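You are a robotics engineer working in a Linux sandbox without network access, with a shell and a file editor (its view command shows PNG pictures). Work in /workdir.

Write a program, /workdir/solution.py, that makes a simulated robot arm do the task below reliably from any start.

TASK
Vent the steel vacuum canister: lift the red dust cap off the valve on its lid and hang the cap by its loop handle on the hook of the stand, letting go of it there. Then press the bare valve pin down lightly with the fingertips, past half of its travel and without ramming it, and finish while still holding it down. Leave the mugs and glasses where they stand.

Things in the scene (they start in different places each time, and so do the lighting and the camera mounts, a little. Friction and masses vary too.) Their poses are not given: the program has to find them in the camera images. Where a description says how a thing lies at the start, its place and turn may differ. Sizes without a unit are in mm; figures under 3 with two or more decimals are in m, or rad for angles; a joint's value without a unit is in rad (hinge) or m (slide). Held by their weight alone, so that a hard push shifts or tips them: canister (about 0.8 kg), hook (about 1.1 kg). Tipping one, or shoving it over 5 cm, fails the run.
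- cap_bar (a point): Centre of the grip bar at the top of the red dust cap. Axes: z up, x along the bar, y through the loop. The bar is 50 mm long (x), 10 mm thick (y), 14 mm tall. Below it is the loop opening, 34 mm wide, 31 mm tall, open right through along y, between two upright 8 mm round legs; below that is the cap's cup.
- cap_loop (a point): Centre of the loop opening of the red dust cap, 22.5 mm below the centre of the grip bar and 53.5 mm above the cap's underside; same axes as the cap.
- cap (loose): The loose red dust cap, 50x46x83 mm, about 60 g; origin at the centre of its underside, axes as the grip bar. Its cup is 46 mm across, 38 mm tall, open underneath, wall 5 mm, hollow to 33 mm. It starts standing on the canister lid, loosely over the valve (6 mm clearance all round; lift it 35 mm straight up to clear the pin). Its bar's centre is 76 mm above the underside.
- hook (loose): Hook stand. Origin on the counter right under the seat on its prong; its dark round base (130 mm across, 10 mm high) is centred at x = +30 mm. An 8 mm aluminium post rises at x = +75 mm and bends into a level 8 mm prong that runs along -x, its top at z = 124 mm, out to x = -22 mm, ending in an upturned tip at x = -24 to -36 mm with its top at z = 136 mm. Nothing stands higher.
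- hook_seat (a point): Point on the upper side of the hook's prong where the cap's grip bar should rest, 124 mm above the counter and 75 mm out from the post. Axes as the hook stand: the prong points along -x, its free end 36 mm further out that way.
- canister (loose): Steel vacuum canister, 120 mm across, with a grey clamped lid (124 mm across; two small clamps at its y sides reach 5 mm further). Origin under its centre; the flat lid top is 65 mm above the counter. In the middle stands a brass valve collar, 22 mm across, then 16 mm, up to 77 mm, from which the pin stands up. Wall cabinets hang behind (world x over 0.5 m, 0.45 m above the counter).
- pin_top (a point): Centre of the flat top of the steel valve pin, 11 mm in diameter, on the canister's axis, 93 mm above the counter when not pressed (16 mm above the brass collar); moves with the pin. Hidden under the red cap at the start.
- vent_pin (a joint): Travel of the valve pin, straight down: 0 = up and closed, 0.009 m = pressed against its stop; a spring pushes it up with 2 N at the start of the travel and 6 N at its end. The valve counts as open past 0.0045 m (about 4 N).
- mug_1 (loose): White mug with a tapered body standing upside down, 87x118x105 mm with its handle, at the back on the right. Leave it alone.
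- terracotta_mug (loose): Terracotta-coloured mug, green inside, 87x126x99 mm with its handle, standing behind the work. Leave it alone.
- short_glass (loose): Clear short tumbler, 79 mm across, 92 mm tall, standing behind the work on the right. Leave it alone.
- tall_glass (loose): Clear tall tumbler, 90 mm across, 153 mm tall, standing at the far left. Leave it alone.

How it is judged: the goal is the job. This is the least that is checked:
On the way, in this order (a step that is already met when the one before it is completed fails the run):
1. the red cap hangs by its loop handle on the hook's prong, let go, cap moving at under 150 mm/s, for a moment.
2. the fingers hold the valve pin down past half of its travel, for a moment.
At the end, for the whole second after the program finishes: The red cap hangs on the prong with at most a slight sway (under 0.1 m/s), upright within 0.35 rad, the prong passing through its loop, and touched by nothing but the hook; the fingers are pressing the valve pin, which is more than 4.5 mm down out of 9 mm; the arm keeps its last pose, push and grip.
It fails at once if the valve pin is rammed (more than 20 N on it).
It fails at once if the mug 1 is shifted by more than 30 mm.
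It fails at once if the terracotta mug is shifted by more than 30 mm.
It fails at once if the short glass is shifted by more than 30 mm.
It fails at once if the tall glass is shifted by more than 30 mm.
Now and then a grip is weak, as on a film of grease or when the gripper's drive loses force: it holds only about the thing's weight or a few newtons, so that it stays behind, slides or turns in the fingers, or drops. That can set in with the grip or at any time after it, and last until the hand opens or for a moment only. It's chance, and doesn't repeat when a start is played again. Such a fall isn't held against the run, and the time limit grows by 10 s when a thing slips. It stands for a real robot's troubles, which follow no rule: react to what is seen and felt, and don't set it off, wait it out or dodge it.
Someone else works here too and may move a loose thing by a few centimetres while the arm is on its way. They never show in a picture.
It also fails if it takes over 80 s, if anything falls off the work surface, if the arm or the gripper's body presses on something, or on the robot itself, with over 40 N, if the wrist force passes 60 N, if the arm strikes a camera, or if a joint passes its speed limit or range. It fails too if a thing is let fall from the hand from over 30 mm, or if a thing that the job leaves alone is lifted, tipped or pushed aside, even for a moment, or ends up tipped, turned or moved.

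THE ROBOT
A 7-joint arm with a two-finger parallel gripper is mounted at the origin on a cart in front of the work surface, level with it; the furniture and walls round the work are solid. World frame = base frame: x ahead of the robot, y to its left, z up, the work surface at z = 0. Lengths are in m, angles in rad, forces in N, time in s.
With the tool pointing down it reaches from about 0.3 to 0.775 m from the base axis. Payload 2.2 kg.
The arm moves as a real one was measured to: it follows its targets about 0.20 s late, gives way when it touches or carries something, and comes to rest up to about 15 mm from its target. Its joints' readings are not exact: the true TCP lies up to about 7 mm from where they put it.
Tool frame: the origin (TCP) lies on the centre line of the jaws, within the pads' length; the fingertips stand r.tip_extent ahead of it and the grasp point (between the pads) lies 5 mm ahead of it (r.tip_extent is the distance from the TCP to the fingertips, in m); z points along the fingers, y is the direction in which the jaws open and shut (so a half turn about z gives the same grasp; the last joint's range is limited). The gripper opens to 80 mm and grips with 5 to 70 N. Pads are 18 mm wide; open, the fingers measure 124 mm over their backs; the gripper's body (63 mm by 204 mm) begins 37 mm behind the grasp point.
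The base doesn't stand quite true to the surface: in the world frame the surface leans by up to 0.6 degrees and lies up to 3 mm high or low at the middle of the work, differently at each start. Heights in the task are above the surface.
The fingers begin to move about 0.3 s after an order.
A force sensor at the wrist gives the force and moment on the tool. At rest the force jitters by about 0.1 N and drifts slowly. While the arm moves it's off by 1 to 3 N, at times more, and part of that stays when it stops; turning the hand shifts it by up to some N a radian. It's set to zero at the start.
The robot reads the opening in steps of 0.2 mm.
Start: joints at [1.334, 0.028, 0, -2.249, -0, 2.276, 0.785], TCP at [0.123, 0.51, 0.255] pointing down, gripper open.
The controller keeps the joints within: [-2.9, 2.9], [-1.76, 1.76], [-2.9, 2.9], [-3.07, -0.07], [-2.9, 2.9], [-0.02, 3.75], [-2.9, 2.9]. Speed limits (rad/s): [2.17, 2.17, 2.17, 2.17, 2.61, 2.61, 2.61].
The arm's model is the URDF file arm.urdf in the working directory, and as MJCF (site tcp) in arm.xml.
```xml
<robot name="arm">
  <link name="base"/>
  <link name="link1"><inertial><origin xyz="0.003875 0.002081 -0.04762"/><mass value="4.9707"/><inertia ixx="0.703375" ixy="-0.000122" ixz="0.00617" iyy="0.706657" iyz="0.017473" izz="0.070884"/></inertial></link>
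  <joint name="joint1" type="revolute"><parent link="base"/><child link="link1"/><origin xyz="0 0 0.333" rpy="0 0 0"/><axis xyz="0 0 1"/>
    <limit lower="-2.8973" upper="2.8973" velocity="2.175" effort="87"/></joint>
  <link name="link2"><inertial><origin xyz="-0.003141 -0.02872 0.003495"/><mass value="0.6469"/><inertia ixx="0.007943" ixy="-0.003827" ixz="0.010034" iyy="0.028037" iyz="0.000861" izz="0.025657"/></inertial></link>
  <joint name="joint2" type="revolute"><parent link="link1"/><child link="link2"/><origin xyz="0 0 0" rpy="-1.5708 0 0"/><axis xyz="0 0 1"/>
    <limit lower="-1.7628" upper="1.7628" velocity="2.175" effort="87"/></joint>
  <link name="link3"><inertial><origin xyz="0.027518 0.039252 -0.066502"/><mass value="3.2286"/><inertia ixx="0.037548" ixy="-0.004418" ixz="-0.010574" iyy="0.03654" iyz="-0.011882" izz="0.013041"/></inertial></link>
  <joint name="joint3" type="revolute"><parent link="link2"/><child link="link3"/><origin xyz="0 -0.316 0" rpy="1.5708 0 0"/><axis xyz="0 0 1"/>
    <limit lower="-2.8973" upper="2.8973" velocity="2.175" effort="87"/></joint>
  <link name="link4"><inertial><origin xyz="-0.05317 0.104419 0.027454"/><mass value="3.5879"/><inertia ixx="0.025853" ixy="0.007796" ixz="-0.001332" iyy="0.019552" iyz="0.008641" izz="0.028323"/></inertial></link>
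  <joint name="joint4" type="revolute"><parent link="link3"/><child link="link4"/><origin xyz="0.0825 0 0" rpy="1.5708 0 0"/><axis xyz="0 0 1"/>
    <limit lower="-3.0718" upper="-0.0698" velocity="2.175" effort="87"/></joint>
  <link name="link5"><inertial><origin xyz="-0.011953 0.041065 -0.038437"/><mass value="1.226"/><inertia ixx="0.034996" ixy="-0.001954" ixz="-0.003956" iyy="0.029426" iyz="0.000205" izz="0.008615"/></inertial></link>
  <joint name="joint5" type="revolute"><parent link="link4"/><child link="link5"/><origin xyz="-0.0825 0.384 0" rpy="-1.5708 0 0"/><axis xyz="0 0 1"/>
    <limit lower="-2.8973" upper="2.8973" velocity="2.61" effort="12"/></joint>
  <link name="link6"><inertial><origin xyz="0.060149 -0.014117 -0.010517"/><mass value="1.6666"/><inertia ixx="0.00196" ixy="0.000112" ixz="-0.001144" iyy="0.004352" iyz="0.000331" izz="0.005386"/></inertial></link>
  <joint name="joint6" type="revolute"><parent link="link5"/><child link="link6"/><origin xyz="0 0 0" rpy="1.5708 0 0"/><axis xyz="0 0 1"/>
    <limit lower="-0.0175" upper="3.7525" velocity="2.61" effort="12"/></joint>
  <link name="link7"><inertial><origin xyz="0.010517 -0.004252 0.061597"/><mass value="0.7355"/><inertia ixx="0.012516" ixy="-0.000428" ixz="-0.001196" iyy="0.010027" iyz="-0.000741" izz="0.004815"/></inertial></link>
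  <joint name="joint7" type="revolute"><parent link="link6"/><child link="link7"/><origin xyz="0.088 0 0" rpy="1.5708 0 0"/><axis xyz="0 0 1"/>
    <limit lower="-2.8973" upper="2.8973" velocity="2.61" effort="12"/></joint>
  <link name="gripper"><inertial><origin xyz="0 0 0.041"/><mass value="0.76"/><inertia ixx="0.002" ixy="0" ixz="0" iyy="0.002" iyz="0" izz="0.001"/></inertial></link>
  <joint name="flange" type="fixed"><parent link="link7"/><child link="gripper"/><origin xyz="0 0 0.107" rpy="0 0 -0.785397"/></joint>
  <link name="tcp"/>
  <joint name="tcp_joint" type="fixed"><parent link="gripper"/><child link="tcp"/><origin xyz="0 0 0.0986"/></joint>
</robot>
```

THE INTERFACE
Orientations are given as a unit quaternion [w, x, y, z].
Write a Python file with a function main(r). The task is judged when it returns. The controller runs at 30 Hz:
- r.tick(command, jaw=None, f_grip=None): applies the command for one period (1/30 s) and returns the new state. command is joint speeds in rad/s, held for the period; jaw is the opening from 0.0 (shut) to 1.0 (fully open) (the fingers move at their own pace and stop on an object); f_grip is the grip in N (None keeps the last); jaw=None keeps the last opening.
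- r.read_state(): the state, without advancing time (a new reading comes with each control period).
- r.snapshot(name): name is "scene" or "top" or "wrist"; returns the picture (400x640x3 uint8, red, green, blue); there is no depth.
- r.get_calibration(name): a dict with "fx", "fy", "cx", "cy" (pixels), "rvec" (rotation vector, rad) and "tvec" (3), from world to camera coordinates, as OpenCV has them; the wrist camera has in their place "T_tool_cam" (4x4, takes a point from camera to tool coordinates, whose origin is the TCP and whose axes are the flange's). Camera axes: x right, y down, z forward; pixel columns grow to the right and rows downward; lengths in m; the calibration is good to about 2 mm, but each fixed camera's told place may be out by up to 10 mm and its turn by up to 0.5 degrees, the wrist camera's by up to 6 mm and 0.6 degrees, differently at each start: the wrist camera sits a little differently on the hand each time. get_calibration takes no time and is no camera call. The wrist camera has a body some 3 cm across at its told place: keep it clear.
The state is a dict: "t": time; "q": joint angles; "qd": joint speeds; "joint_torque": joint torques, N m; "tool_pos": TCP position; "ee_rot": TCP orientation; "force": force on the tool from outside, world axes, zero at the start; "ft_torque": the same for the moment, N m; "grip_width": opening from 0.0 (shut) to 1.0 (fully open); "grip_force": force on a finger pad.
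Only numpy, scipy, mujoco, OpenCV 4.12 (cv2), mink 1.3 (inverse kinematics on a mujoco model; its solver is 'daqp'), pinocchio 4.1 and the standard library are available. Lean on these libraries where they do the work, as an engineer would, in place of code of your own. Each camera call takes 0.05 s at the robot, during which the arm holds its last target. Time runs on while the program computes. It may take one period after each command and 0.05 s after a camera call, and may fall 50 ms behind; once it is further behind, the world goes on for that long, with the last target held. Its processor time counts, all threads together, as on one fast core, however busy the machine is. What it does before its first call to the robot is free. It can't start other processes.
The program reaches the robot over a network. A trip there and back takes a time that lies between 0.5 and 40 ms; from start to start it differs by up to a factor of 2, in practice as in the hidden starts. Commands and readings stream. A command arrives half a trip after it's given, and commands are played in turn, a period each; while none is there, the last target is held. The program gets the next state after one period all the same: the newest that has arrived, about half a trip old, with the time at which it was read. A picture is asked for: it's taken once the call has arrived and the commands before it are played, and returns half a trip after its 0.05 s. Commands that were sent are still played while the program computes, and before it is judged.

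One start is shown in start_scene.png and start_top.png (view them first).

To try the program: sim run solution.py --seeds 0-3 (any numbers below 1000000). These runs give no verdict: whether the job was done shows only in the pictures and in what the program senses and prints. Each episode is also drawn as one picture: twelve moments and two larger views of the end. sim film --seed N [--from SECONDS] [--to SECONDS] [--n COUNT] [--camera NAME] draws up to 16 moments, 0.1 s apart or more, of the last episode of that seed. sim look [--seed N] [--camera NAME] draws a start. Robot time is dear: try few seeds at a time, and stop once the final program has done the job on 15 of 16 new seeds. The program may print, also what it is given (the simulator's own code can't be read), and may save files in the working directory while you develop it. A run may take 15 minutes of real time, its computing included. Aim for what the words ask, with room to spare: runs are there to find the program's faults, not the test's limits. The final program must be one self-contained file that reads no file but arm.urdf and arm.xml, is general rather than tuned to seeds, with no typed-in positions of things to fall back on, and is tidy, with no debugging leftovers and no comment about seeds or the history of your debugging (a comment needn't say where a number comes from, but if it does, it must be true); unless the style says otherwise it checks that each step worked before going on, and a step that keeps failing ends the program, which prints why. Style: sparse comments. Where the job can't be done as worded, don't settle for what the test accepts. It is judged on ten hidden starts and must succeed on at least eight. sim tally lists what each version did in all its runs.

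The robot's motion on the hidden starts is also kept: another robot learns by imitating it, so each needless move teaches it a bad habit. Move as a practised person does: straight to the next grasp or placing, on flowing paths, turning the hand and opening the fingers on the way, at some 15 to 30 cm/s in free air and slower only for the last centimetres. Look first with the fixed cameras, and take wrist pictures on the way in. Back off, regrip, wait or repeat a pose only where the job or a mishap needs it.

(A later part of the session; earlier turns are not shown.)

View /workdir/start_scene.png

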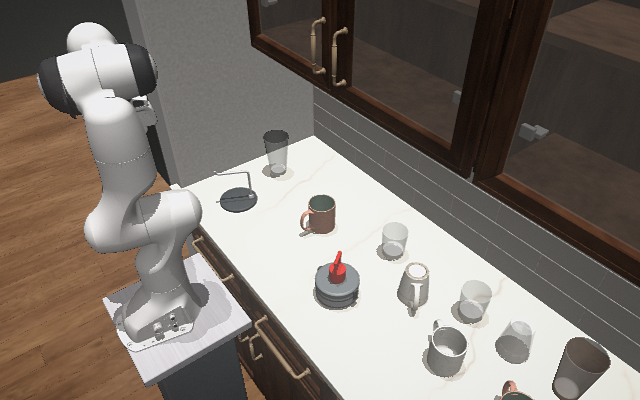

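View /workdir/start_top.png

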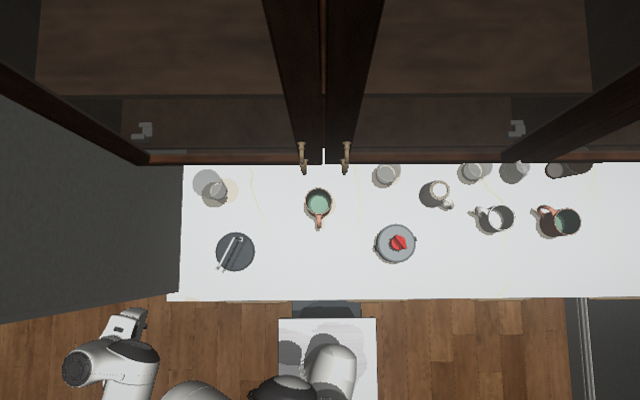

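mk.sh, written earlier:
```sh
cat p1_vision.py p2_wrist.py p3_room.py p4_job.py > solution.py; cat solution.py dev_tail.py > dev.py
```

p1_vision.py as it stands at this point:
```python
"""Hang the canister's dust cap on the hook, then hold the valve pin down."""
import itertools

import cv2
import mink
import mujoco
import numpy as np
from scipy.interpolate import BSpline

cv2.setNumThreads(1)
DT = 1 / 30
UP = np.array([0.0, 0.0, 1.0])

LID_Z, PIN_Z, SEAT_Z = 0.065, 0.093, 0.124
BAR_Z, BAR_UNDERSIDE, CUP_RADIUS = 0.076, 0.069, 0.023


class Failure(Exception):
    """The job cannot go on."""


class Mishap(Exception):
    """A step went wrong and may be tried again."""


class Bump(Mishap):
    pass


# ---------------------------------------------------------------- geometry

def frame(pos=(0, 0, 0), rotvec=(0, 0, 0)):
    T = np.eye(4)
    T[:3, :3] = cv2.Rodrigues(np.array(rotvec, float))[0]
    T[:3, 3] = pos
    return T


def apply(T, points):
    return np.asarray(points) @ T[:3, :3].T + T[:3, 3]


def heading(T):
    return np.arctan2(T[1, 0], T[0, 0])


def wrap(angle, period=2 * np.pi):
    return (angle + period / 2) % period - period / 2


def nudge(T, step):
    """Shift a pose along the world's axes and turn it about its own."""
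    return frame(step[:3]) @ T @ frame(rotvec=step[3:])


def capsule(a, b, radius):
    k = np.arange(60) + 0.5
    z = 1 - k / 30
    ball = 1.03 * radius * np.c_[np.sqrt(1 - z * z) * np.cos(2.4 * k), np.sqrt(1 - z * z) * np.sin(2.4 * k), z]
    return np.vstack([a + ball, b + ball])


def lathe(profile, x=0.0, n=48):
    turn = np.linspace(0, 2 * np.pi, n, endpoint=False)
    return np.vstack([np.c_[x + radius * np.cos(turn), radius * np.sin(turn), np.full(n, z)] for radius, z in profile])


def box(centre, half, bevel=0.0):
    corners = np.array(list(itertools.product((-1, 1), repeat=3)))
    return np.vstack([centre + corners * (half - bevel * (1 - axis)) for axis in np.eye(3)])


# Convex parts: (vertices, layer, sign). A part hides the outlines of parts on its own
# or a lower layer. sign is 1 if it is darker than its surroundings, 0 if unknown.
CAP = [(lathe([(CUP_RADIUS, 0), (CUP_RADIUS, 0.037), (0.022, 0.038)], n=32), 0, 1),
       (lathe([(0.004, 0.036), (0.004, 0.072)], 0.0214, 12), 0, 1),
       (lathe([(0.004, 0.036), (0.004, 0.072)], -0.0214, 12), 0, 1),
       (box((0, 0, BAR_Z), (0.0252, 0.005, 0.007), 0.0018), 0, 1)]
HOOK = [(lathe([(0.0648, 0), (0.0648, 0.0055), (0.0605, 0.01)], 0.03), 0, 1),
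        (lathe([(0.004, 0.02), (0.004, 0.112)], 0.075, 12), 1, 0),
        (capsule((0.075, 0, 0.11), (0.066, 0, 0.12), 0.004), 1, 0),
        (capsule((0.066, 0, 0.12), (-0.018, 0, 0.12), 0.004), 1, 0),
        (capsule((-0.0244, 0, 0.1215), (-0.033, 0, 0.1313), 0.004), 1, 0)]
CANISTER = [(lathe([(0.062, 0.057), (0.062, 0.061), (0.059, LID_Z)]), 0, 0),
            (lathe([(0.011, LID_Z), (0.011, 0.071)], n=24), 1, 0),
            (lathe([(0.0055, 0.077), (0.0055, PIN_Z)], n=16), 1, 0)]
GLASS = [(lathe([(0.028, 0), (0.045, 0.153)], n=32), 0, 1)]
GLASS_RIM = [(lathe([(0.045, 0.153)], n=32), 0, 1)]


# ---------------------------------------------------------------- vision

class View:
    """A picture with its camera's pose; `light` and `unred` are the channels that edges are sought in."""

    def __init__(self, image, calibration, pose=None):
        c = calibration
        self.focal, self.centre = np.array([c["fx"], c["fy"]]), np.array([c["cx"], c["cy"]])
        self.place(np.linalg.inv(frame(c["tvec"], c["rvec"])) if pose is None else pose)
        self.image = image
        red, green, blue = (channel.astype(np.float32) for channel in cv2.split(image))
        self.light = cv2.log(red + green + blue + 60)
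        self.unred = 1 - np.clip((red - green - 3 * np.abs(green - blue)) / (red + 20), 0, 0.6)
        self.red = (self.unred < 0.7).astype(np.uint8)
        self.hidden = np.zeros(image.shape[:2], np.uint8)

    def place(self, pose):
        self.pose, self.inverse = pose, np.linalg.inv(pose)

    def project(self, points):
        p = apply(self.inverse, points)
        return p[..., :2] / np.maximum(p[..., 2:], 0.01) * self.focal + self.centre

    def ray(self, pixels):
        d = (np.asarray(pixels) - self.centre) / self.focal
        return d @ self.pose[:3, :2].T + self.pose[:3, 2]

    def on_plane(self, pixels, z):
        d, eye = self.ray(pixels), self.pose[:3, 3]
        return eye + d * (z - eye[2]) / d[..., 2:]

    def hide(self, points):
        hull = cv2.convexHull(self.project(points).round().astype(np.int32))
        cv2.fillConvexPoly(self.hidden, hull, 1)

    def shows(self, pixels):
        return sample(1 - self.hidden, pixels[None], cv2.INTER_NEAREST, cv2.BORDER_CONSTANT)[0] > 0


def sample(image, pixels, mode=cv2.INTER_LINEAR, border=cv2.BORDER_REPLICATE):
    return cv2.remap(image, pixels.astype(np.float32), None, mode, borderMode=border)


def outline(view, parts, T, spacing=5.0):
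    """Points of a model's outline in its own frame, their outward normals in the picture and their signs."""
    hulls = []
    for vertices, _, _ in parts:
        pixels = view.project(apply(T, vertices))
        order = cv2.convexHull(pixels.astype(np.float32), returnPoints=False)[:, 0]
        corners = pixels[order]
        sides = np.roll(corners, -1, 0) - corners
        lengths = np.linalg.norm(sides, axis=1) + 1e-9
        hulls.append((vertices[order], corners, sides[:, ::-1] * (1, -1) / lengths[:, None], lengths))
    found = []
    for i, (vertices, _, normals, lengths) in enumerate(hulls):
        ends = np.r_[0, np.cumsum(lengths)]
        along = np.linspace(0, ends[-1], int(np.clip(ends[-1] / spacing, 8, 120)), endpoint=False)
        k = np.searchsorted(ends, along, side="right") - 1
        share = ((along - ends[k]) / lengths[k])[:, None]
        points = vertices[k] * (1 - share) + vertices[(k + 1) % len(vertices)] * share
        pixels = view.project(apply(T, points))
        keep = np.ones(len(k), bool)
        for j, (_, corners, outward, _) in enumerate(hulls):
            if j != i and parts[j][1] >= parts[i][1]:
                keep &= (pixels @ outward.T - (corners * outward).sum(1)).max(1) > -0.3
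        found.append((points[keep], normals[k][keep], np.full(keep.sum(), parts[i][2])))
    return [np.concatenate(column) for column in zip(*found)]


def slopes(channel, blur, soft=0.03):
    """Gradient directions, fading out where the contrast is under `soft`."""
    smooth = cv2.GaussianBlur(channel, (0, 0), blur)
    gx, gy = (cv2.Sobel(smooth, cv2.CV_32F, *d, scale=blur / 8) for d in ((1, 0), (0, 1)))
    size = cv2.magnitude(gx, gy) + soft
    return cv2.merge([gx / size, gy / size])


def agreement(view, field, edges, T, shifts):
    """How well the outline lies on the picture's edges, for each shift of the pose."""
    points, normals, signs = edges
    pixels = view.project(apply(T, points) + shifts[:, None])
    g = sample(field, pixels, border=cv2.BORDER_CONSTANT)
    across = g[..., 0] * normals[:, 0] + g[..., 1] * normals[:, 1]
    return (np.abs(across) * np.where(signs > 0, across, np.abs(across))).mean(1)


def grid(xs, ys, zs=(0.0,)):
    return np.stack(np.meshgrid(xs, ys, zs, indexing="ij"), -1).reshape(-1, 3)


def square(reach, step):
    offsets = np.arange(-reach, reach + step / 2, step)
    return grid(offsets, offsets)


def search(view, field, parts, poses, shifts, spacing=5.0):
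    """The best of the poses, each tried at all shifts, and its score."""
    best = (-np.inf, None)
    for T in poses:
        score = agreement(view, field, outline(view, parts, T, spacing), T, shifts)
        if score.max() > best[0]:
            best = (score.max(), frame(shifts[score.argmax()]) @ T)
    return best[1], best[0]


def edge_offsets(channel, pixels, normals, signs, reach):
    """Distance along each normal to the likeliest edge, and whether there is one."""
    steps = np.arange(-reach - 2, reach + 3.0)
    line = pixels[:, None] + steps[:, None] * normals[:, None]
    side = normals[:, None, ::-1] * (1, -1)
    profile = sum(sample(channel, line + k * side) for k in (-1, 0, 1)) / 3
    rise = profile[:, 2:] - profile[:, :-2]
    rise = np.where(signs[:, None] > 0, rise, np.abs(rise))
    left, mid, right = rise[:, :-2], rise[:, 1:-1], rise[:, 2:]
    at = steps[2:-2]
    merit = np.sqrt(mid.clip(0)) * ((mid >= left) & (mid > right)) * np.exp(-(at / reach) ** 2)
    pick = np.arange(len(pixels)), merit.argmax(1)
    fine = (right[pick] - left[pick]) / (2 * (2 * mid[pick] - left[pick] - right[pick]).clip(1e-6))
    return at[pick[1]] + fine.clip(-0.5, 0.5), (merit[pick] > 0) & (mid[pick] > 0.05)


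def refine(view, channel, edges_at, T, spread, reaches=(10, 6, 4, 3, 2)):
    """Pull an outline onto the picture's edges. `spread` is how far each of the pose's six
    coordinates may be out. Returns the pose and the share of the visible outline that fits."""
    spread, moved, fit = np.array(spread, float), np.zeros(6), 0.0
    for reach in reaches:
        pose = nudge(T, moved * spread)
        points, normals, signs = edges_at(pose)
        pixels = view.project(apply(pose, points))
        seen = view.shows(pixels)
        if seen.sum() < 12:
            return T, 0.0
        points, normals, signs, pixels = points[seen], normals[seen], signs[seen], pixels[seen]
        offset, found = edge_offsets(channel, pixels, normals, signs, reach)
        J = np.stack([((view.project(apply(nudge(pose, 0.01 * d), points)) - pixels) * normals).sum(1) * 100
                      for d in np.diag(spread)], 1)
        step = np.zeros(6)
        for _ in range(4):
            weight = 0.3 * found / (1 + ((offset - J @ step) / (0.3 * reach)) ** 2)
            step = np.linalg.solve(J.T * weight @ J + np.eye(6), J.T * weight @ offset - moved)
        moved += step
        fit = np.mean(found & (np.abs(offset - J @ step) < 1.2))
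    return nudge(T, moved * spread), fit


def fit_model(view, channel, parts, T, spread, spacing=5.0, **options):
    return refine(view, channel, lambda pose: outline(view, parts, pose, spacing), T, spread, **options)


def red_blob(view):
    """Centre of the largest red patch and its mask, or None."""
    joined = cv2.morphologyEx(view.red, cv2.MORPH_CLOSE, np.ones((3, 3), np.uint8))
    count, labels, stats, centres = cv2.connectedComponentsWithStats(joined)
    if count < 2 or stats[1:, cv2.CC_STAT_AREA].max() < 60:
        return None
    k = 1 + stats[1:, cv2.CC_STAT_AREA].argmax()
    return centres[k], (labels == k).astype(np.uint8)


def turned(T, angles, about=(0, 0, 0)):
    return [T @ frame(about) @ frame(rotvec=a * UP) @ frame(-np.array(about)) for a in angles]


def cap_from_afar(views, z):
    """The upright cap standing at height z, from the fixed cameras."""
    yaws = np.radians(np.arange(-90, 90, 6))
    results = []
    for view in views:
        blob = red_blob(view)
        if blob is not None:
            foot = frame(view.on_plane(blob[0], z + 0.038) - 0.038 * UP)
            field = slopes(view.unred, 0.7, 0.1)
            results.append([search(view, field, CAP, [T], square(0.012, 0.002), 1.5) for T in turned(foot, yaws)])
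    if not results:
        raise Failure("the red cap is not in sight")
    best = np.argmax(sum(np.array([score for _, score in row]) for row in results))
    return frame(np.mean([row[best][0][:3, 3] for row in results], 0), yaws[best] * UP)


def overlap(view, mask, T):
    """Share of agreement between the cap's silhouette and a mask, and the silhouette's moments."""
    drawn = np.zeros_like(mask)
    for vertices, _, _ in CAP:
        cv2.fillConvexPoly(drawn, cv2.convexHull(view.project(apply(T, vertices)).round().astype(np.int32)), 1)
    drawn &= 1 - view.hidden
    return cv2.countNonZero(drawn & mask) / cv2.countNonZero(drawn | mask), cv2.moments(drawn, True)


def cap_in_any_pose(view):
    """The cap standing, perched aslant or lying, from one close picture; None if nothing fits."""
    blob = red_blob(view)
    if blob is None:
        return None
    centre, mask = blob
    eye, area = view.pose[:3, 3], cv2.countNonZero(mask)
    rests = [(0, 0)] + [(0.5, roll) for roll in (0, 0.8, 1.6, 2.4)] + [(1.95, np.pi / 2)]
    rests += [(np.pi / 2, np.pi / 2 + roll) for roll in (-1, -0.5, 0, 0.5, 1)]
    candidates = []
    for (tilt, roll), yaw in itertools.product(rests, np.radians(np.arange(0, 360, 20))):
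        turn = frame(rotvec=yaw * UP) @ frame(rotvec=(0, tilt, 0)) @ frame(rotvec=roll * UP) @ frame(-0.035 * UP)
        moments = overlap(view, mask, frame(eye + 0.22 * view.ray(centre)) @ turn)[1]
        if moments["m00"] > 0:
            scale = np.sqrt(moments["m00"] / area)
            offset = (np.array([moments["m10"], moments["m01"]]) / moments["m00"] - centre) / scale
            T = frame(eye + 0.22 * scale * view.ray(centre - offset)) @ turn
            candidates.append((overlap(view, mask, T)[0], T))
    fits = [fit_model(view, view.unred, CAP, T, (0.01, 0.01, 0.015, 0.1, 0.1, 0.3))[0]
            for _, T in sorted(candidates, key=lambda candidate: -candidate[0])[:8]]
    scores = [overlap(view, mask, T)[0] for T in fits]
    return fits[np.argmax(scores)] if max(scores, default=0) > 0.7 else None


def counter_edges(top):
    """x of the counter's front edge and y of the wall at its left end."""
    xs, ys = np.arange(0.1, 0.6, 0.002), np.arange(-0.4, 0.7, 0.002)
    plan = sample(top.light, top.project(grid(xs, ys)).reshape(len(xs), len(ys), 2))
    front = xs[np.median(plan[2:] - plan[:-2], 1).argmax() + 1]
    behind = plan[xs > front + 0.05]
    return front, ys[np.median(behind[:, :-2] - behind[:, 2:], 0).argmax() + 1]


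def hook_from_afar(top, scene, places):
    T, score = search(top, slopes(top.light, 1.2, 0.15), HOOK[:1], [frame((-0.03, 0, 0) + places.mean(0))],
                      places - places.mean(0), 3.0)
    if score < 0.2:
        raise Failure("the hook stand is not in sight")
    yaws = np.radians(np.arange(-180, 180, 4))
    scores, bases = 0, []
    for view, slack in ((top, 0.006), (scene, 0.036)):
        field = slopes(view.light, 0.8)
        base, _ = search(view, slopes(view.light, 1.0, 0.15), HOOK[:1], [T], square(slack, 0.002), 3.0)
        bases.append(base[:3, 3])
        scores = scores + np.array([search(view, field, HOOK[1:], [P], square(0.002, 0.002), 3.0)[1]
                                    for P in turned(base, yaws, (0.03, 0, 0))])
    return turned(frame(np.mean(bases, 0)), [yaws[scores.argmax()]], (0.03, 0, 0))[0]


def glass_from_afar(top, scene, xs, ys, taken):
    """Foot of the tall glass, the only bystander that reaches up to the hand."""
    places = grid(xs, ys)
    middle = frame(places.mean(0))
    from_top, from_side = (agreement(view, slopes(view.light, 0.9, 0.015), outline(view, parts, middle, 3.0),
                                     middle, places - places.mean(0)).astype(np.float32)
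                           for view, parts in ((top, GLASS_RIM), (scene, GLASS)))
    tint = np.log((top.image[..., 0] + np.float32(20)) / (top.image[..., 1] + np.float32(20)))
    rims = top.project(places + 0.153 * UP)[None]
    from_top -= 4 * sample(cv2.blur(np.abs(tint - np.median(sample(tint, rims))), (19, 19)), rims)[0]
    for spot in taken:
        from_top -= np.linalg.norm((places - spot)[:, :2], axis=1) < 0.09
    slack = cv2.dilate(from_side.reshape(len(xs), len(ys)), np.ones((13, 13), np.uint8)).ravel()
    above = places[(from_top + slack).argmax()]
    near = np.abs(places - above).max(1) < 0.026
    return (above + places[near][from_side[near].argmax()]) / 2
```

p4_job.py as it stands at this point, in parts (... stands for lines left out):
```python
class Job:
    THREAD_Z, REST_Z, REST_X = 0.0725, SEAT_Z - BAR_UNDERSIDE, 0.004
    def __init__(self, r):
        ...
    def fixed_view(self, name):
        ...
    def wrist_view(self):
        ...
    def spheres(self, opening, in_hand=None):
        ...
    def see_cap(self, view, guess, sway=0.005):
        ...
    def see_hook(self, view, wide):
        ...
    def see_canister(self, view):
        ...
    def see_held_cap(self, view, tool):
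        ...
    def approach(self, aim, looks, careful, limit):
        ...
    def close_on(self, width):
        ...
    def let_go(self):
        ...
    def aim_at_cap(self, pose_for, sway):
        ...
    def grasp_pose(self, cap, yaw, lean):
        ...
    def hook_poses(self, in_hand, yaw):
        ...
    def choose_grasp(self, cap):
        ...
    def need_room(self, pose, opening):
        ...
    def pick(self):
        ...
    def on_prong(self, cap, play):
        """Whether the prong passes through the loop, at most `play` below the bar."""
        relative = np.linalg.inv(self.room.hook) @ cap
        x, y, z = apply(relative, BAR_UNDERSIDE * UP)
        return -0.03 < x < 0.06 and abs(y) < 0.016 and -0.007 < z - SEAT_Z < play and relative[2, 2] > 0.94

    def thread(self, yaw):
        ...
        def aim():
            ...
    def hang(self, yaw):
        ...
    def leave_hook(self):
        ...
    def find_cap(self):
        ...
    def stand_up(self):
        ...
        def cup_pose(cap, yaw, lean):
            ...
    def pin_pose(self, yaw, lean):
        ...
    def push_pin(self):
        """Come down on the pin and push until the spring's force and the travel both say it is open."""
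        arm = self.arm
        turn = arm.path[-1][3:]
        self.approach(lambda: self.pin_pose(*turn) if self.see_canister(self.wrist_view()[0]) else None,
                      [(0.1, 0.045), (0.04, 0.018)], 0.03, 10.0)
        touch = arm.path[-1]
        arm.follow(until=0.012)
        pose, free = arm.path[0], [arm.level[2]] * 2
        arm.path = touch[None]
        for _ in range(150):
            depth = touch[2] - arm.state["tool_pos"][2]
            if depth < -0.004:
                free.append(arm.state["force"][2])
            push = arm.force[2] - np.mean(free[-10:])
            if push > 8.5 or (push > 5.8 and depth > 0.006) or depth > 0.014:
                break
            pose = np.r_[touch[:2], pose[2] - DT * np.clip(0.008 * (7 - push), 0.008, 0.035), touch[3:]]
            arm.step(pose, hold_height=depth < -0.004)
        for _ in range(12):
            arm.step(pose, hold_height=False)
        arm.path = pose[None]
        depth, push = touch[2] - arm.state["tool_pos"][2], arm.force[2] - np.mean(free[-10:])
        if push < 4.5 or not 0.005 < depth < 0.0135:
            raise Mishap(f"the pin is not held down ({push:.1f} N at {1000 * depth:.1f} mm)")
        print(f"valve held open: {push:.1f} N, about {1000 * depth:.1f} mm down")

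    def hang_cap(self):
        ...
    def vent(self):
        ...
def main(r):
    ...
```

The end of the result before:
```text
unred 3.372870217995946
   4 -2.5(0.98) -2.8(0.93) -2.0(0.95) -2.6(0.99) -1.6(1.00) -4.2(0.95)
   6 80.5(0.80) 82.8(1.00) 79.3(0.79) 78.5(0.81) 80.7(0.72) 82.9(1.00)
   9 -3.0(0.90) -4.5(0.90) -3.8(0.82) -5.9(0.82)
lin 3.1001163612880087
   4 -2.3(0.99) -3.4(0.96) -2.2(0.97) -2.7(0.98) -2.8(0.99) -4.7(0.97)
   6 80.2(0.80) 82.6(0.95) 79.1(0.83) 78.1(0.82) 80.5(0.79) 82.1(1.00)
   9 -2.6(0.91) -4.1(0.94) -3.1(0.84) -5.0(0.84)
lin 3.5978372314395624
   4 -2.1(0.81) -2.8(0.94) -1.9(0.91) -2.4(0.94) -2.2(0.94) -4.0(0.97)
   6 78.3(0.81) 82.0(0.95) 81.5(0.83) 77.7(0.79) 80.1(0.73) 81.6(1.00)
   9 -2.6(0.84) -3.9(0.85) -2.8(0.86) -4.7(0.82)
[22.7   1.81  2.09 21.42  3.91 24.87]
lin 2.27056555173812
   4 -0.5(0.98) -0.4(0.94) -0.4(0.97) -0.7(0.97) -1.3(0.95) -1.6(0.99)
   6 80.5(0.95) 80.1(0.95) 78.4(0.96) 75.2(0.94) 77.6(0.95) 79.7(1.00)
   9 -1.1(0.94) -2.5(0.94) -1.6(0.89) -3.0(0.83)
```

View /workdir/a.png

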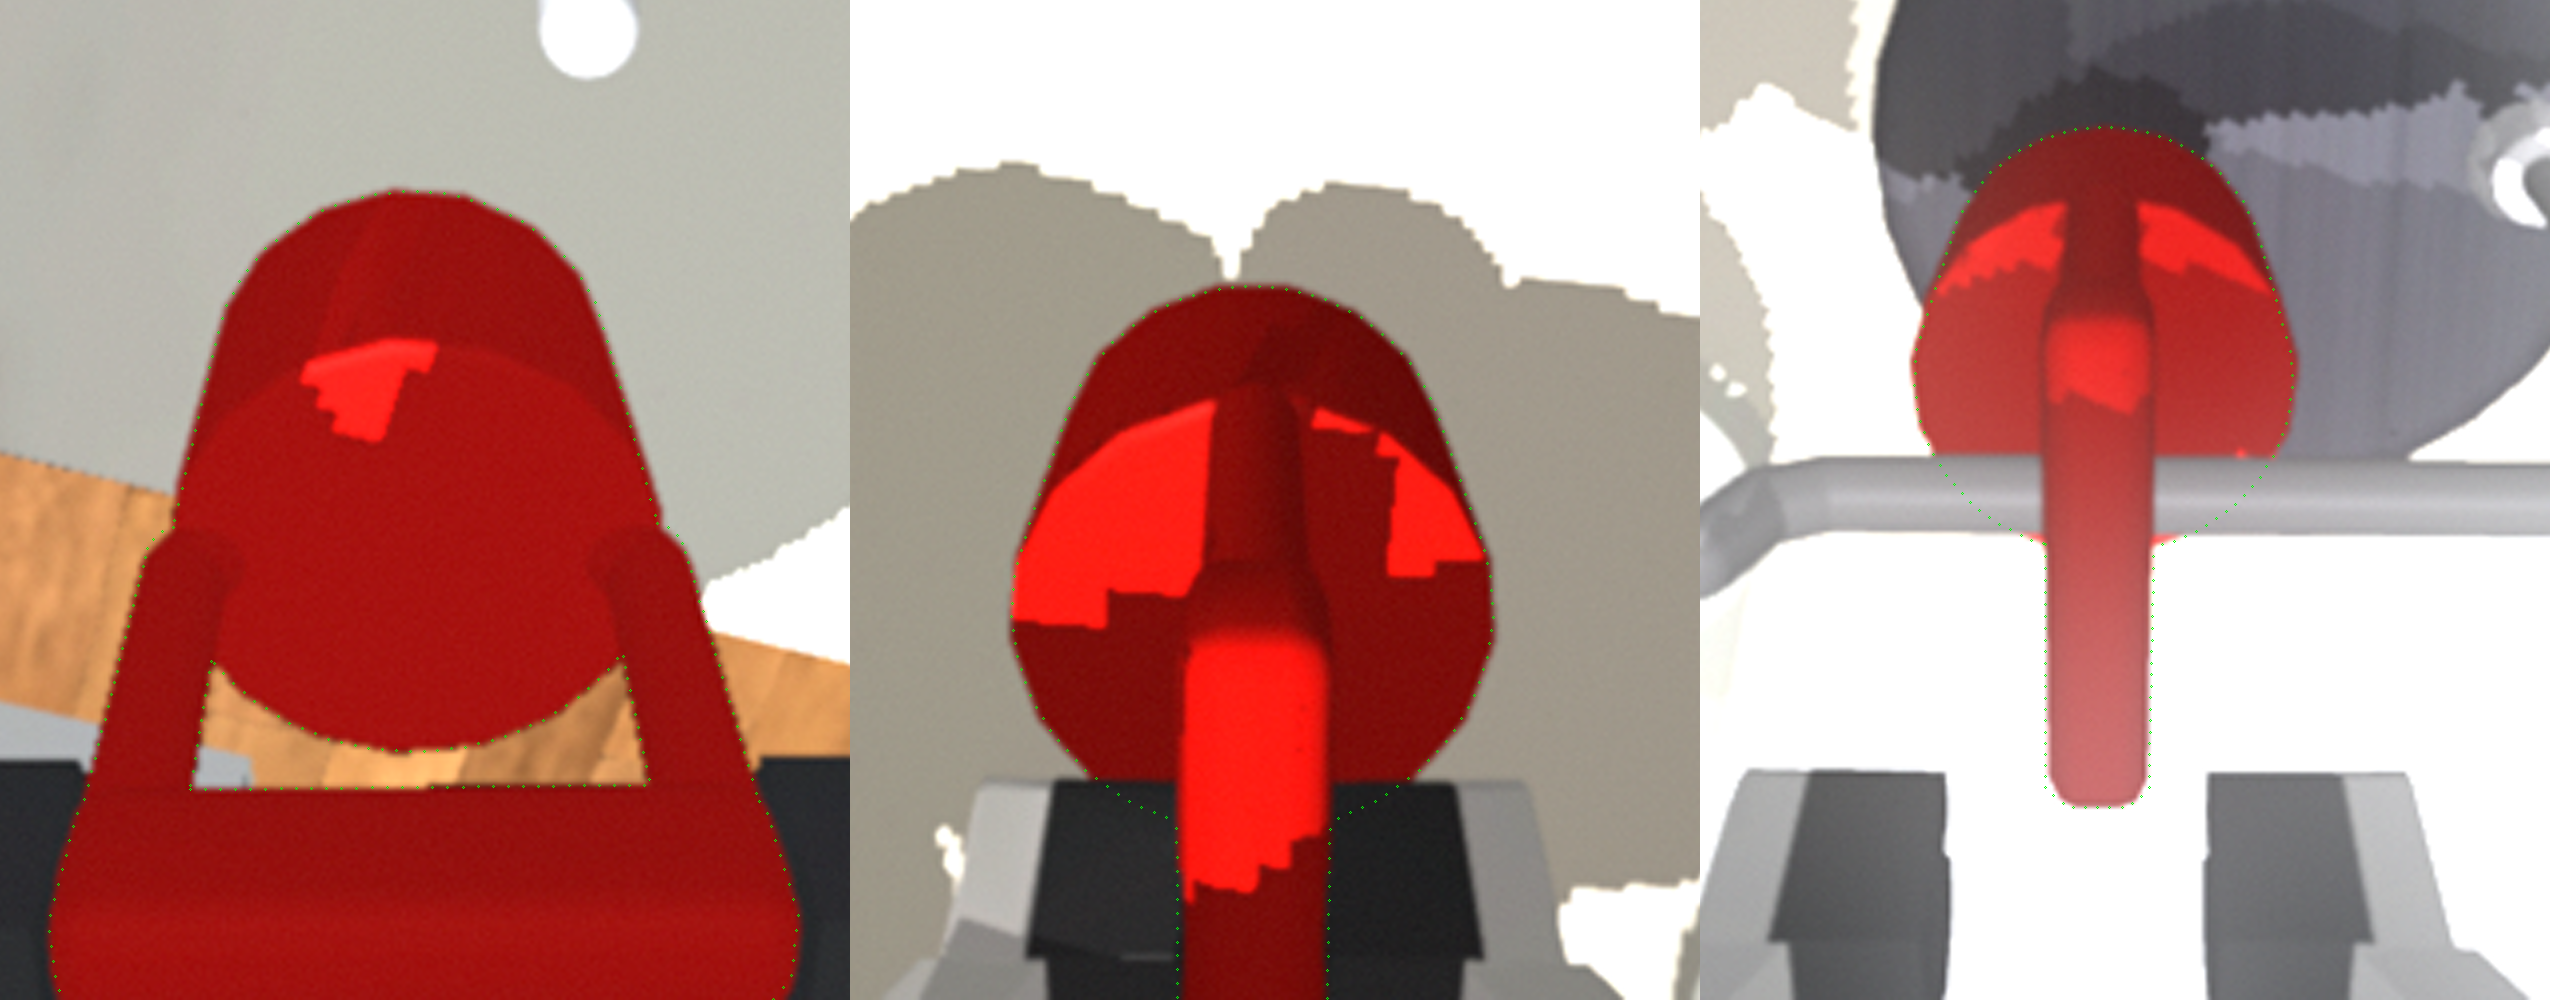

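```bash
cd /workdir; python - <<'E'
s=open('p1_vision.py').read()
s=s.replace("[(CUP_RADIUS, 0), (CUP_RADIUS, 0.037), (0.022, 0.038)]","[(0.0227, 0), (0.0227, 0.0362), (0.0209, 0.038)]").replace("[(0.004, 0.036), (0.004, 0.072)]","[(0.0039, 0.036), (0.0039, 0.072)]").replace("(0.0252, 0.005, 0.007), 0.0018","(0.0249, 0.005, 0.007), 0.0021")
s=s.replace('''        self.red = (self.unred < 0.7).astype(np.uint8)
''','''        self.hue = (green - red + 1.5 * (green - blue)) / 100
        self.red = ((self.unred < 0.7) | (self.hue < -0.7)).astype(np.uint8)
''').replace('`light` and `unred` are the channels that edges are sought in.','the cap is dark in `unred` (for finding it) and `hue` (for fitting it).')
s=s.replace("fit_model(view, view.unred,","fit_model(view, view.hue,")
open('p1_vision.py','w').write(s)
s=open('p4_job.py').read()
s=s.replace("fit_model(view, view.unred,","fit_model(view, view.hue,").replace("-0.007 < z - SEAT_Z","-0.012 < z - SEAT_Z")
a=s.index("        pose, free = arm.path[0]");b=s.index("            raise Mishap(f\"the pin is not")
s=s[:a]+'''        pose, free, pin_height, felt = arm.path[0], [arm.level[2]] * 2, touch[2], False
        arm.path = touch[None]

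        def progress():
            return pin_height - arm.state["tool_pos"][2], arm.force[2] - np.mean(free[-10:])

        for _ in range(180):
            depth, push = progress()
            if not felt and depth < -0.003:
                free.append(arm.state["force"][2])
            elif not felt and push > 1.2:
                pin_height, felt = pin_height - np.clip(depth - 0.0012, -0.002, 0.003), True
            if (depth > 0.0068 and push > 4.9) or push > 7 or depth > 0.013:
                break
            speed = np.clip(min(7 * (0.0075 - depth), 0.01 * (6 - push)), 0.004, 0.035)
            pose = np.r_[touch[:2], pose[2] - DT * speed, touch[3:]]
            arm.step(pose, hold_height=depth < -0.003)
        for _ in range(10):
            arm.step(pose, hold_height=False)
        arm.path = pose[None]
        depth, push = progress()
        if push < 4.2 or not 0.0055 < depth < 0.0125:
'''+s[b:]
open('p4_job.py','w').write(s)
E
cat > hack.py <<'E'

_H={}
def HACK(arm,jaw):
    t=arm.state['t']
    if arm.held_width and 't0' not in _H:
        k=arm.r.get_calibration('top')['tvec'][2]*1e4%1
        _H['t0']=t+LO+(HI-LO)*k;_H['w']=arm.opening();print('forced drop at %.1f (+%.1f)'%(_H['t0']+.3,_H['t0']-t+.3))
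    if 't0' in _H and _H['t0']<t<_H['t0']+.3: return (_H['w']+.002)/.08
    return jaw
E
cat >> mk.sh <<'E'
(cat dev.py hack.py; echo "LO,HI=${1:-0},${2:-3}") > devh.py
E
sh mk.sh; sim run devh.py --seeds 20-25
```

```text
seed 20: ran (8.82 s, 0.29 s of it while the program computed)
  peaks (forces smoothed over 0.04 s; joint_speed as a share of its limit): {'wrist_N': 1.61, 'joint_speed': 0.38}; upsets: ['hook was moved 26 mm at 1.4 s']
  printed:
    forced drop at 5.6 (+0.5)
    the cap slipped out of the fingers; looking again
    Stopped: the cap fell out of reach
    tag 0.502_-0.020
seed 21: ran (29.41 s, 0.67 s of it while the program computed)
  peaks (forces smoothed over 0.04 s; joint_speed as a share of its limit): {'wrist_N': 6.98, 'joint_speed': 0.63}
  printed:
    forced drop at 6.2 (+2.2)
    the cap is not in the hand; looking again
    valve held open: 5.6 N, about 8.6 mm down
    tag 0.534_-0.019
seed 22: ran (10.78 s, 0.25 s of it while the program computed)
  peaks (forces smoothed over 0.04 s; joint_speed as a share of its limit): {'wrist_N': 1.84, 'joint_speed': 0.52}
  printed:
    forced drop at 7.5 (+2.0)
    the cap is not in the hand; looking again
    Stopped: the cap fell out of reach
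    tag 0.522_-0.007
seed 23: ran (9.85 s, 0.5 s of it while the program computed)
  peaks (forces smoothed over 0.04 s; joint_speed as a share of its limit): {'wrist_N': 1.86, 'joint_speed': 0.45}
  printed:
    forced drop at 4.7 (+1.1)
    the cap slipped out of the fingers; looking again
    Stopped: there is no room for the hand where the cap is
    tag 0.499_-0.039
seed 24: ran (44.95 s, 1.02 s of it while the program computed)
  peaks (forces smoothed over 0.04 s; joint_speed as a share of its limit): {'wrist_N': 27.44, 'joint_speed': 0.64}; upsets: ['hook was moved 35 mm at 7.9 s']
  printed:
    forced drop at 8.2 (+2.6)
    the cap is not in the hand; looking again
    the hand ran into something; looking again
    valve held open: 5.7 N, about 8.6 mm down
    tag 0.486_0.019
seed 25: ran (40.28 s, 0.83 s of it while the program computed)
  peaks (forces smoothed over 0.04 s; joint_speed as a share of its limit): {'wrist_N': 7.41, 'joint_speed': 0.63}
  printed:
    forced drop at 6.3 (+2.1)
    the cap slipped out of the fingers; looking again
    valve held open: 5.6 N, about 8.4 mm down
    tag 0.490_-0.031
seed 20 drawn, picture: /workdir/pics/film_34_20.png
seed 21 drawn, picture: /workdir/pics/film_34_21.png
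seed 22 drawn, picture: /workdir/pics/film_34_22.png
seed 23 drawn, picture: /workdir/pics/film_34_23.png
seed 24 drawn, picture: /workdir/pics/film_34_24.png
seed 25 drawn, picture: /workdir/pics/film_34_25.png
6 run
```

View /workdir/pics/film_34_20.png

View /workdir/pics/film_34_22.png

View /workdir/pics/film_34_23.png

View /workdir/pics/film_34_24.png

View /workdir/pics/film_34_25.png

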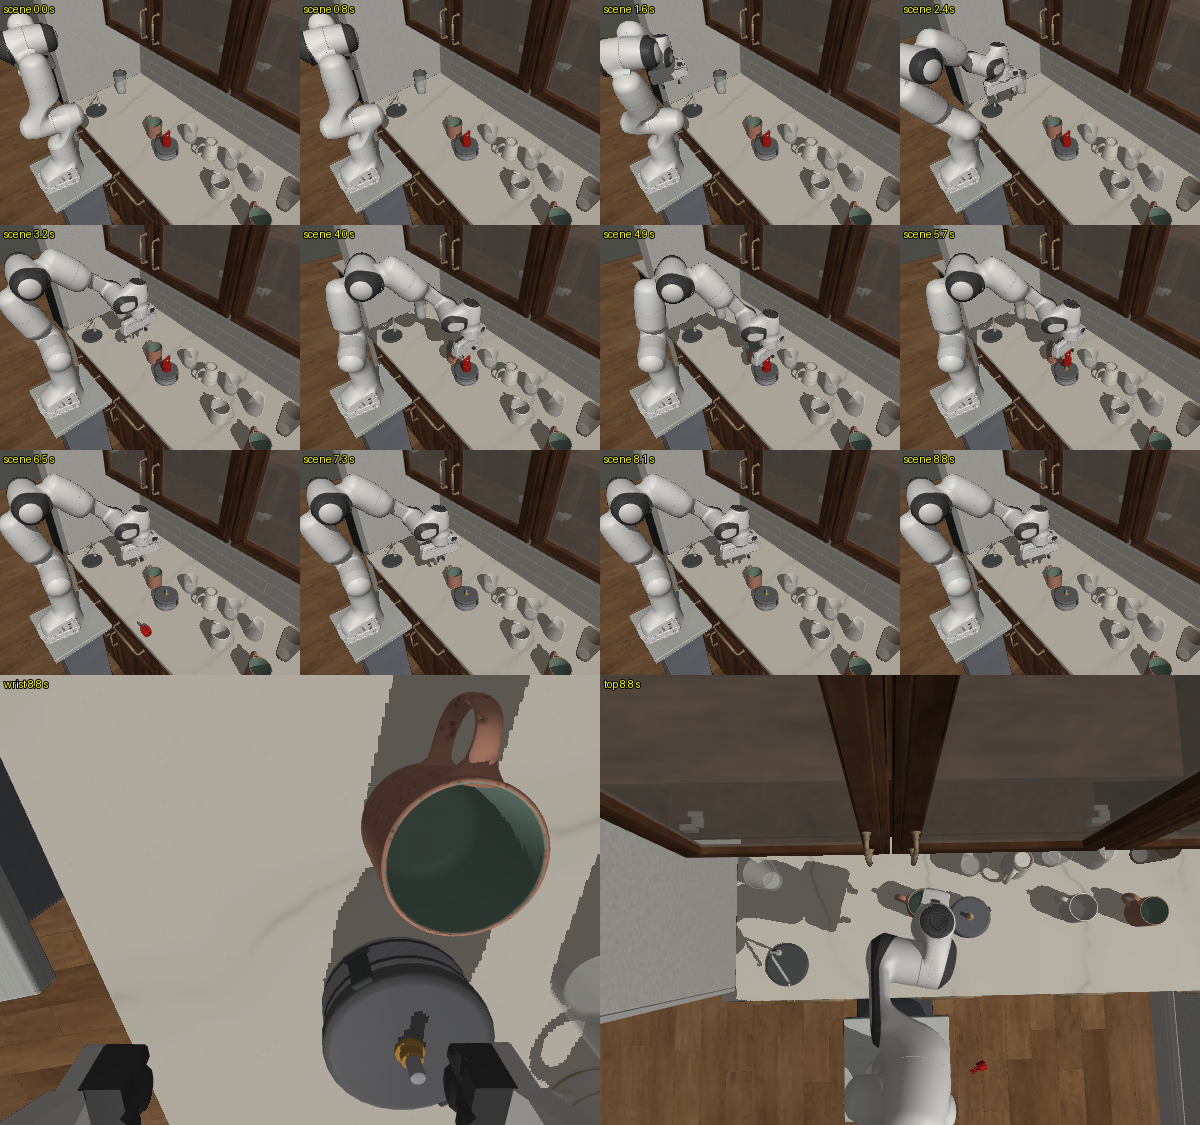

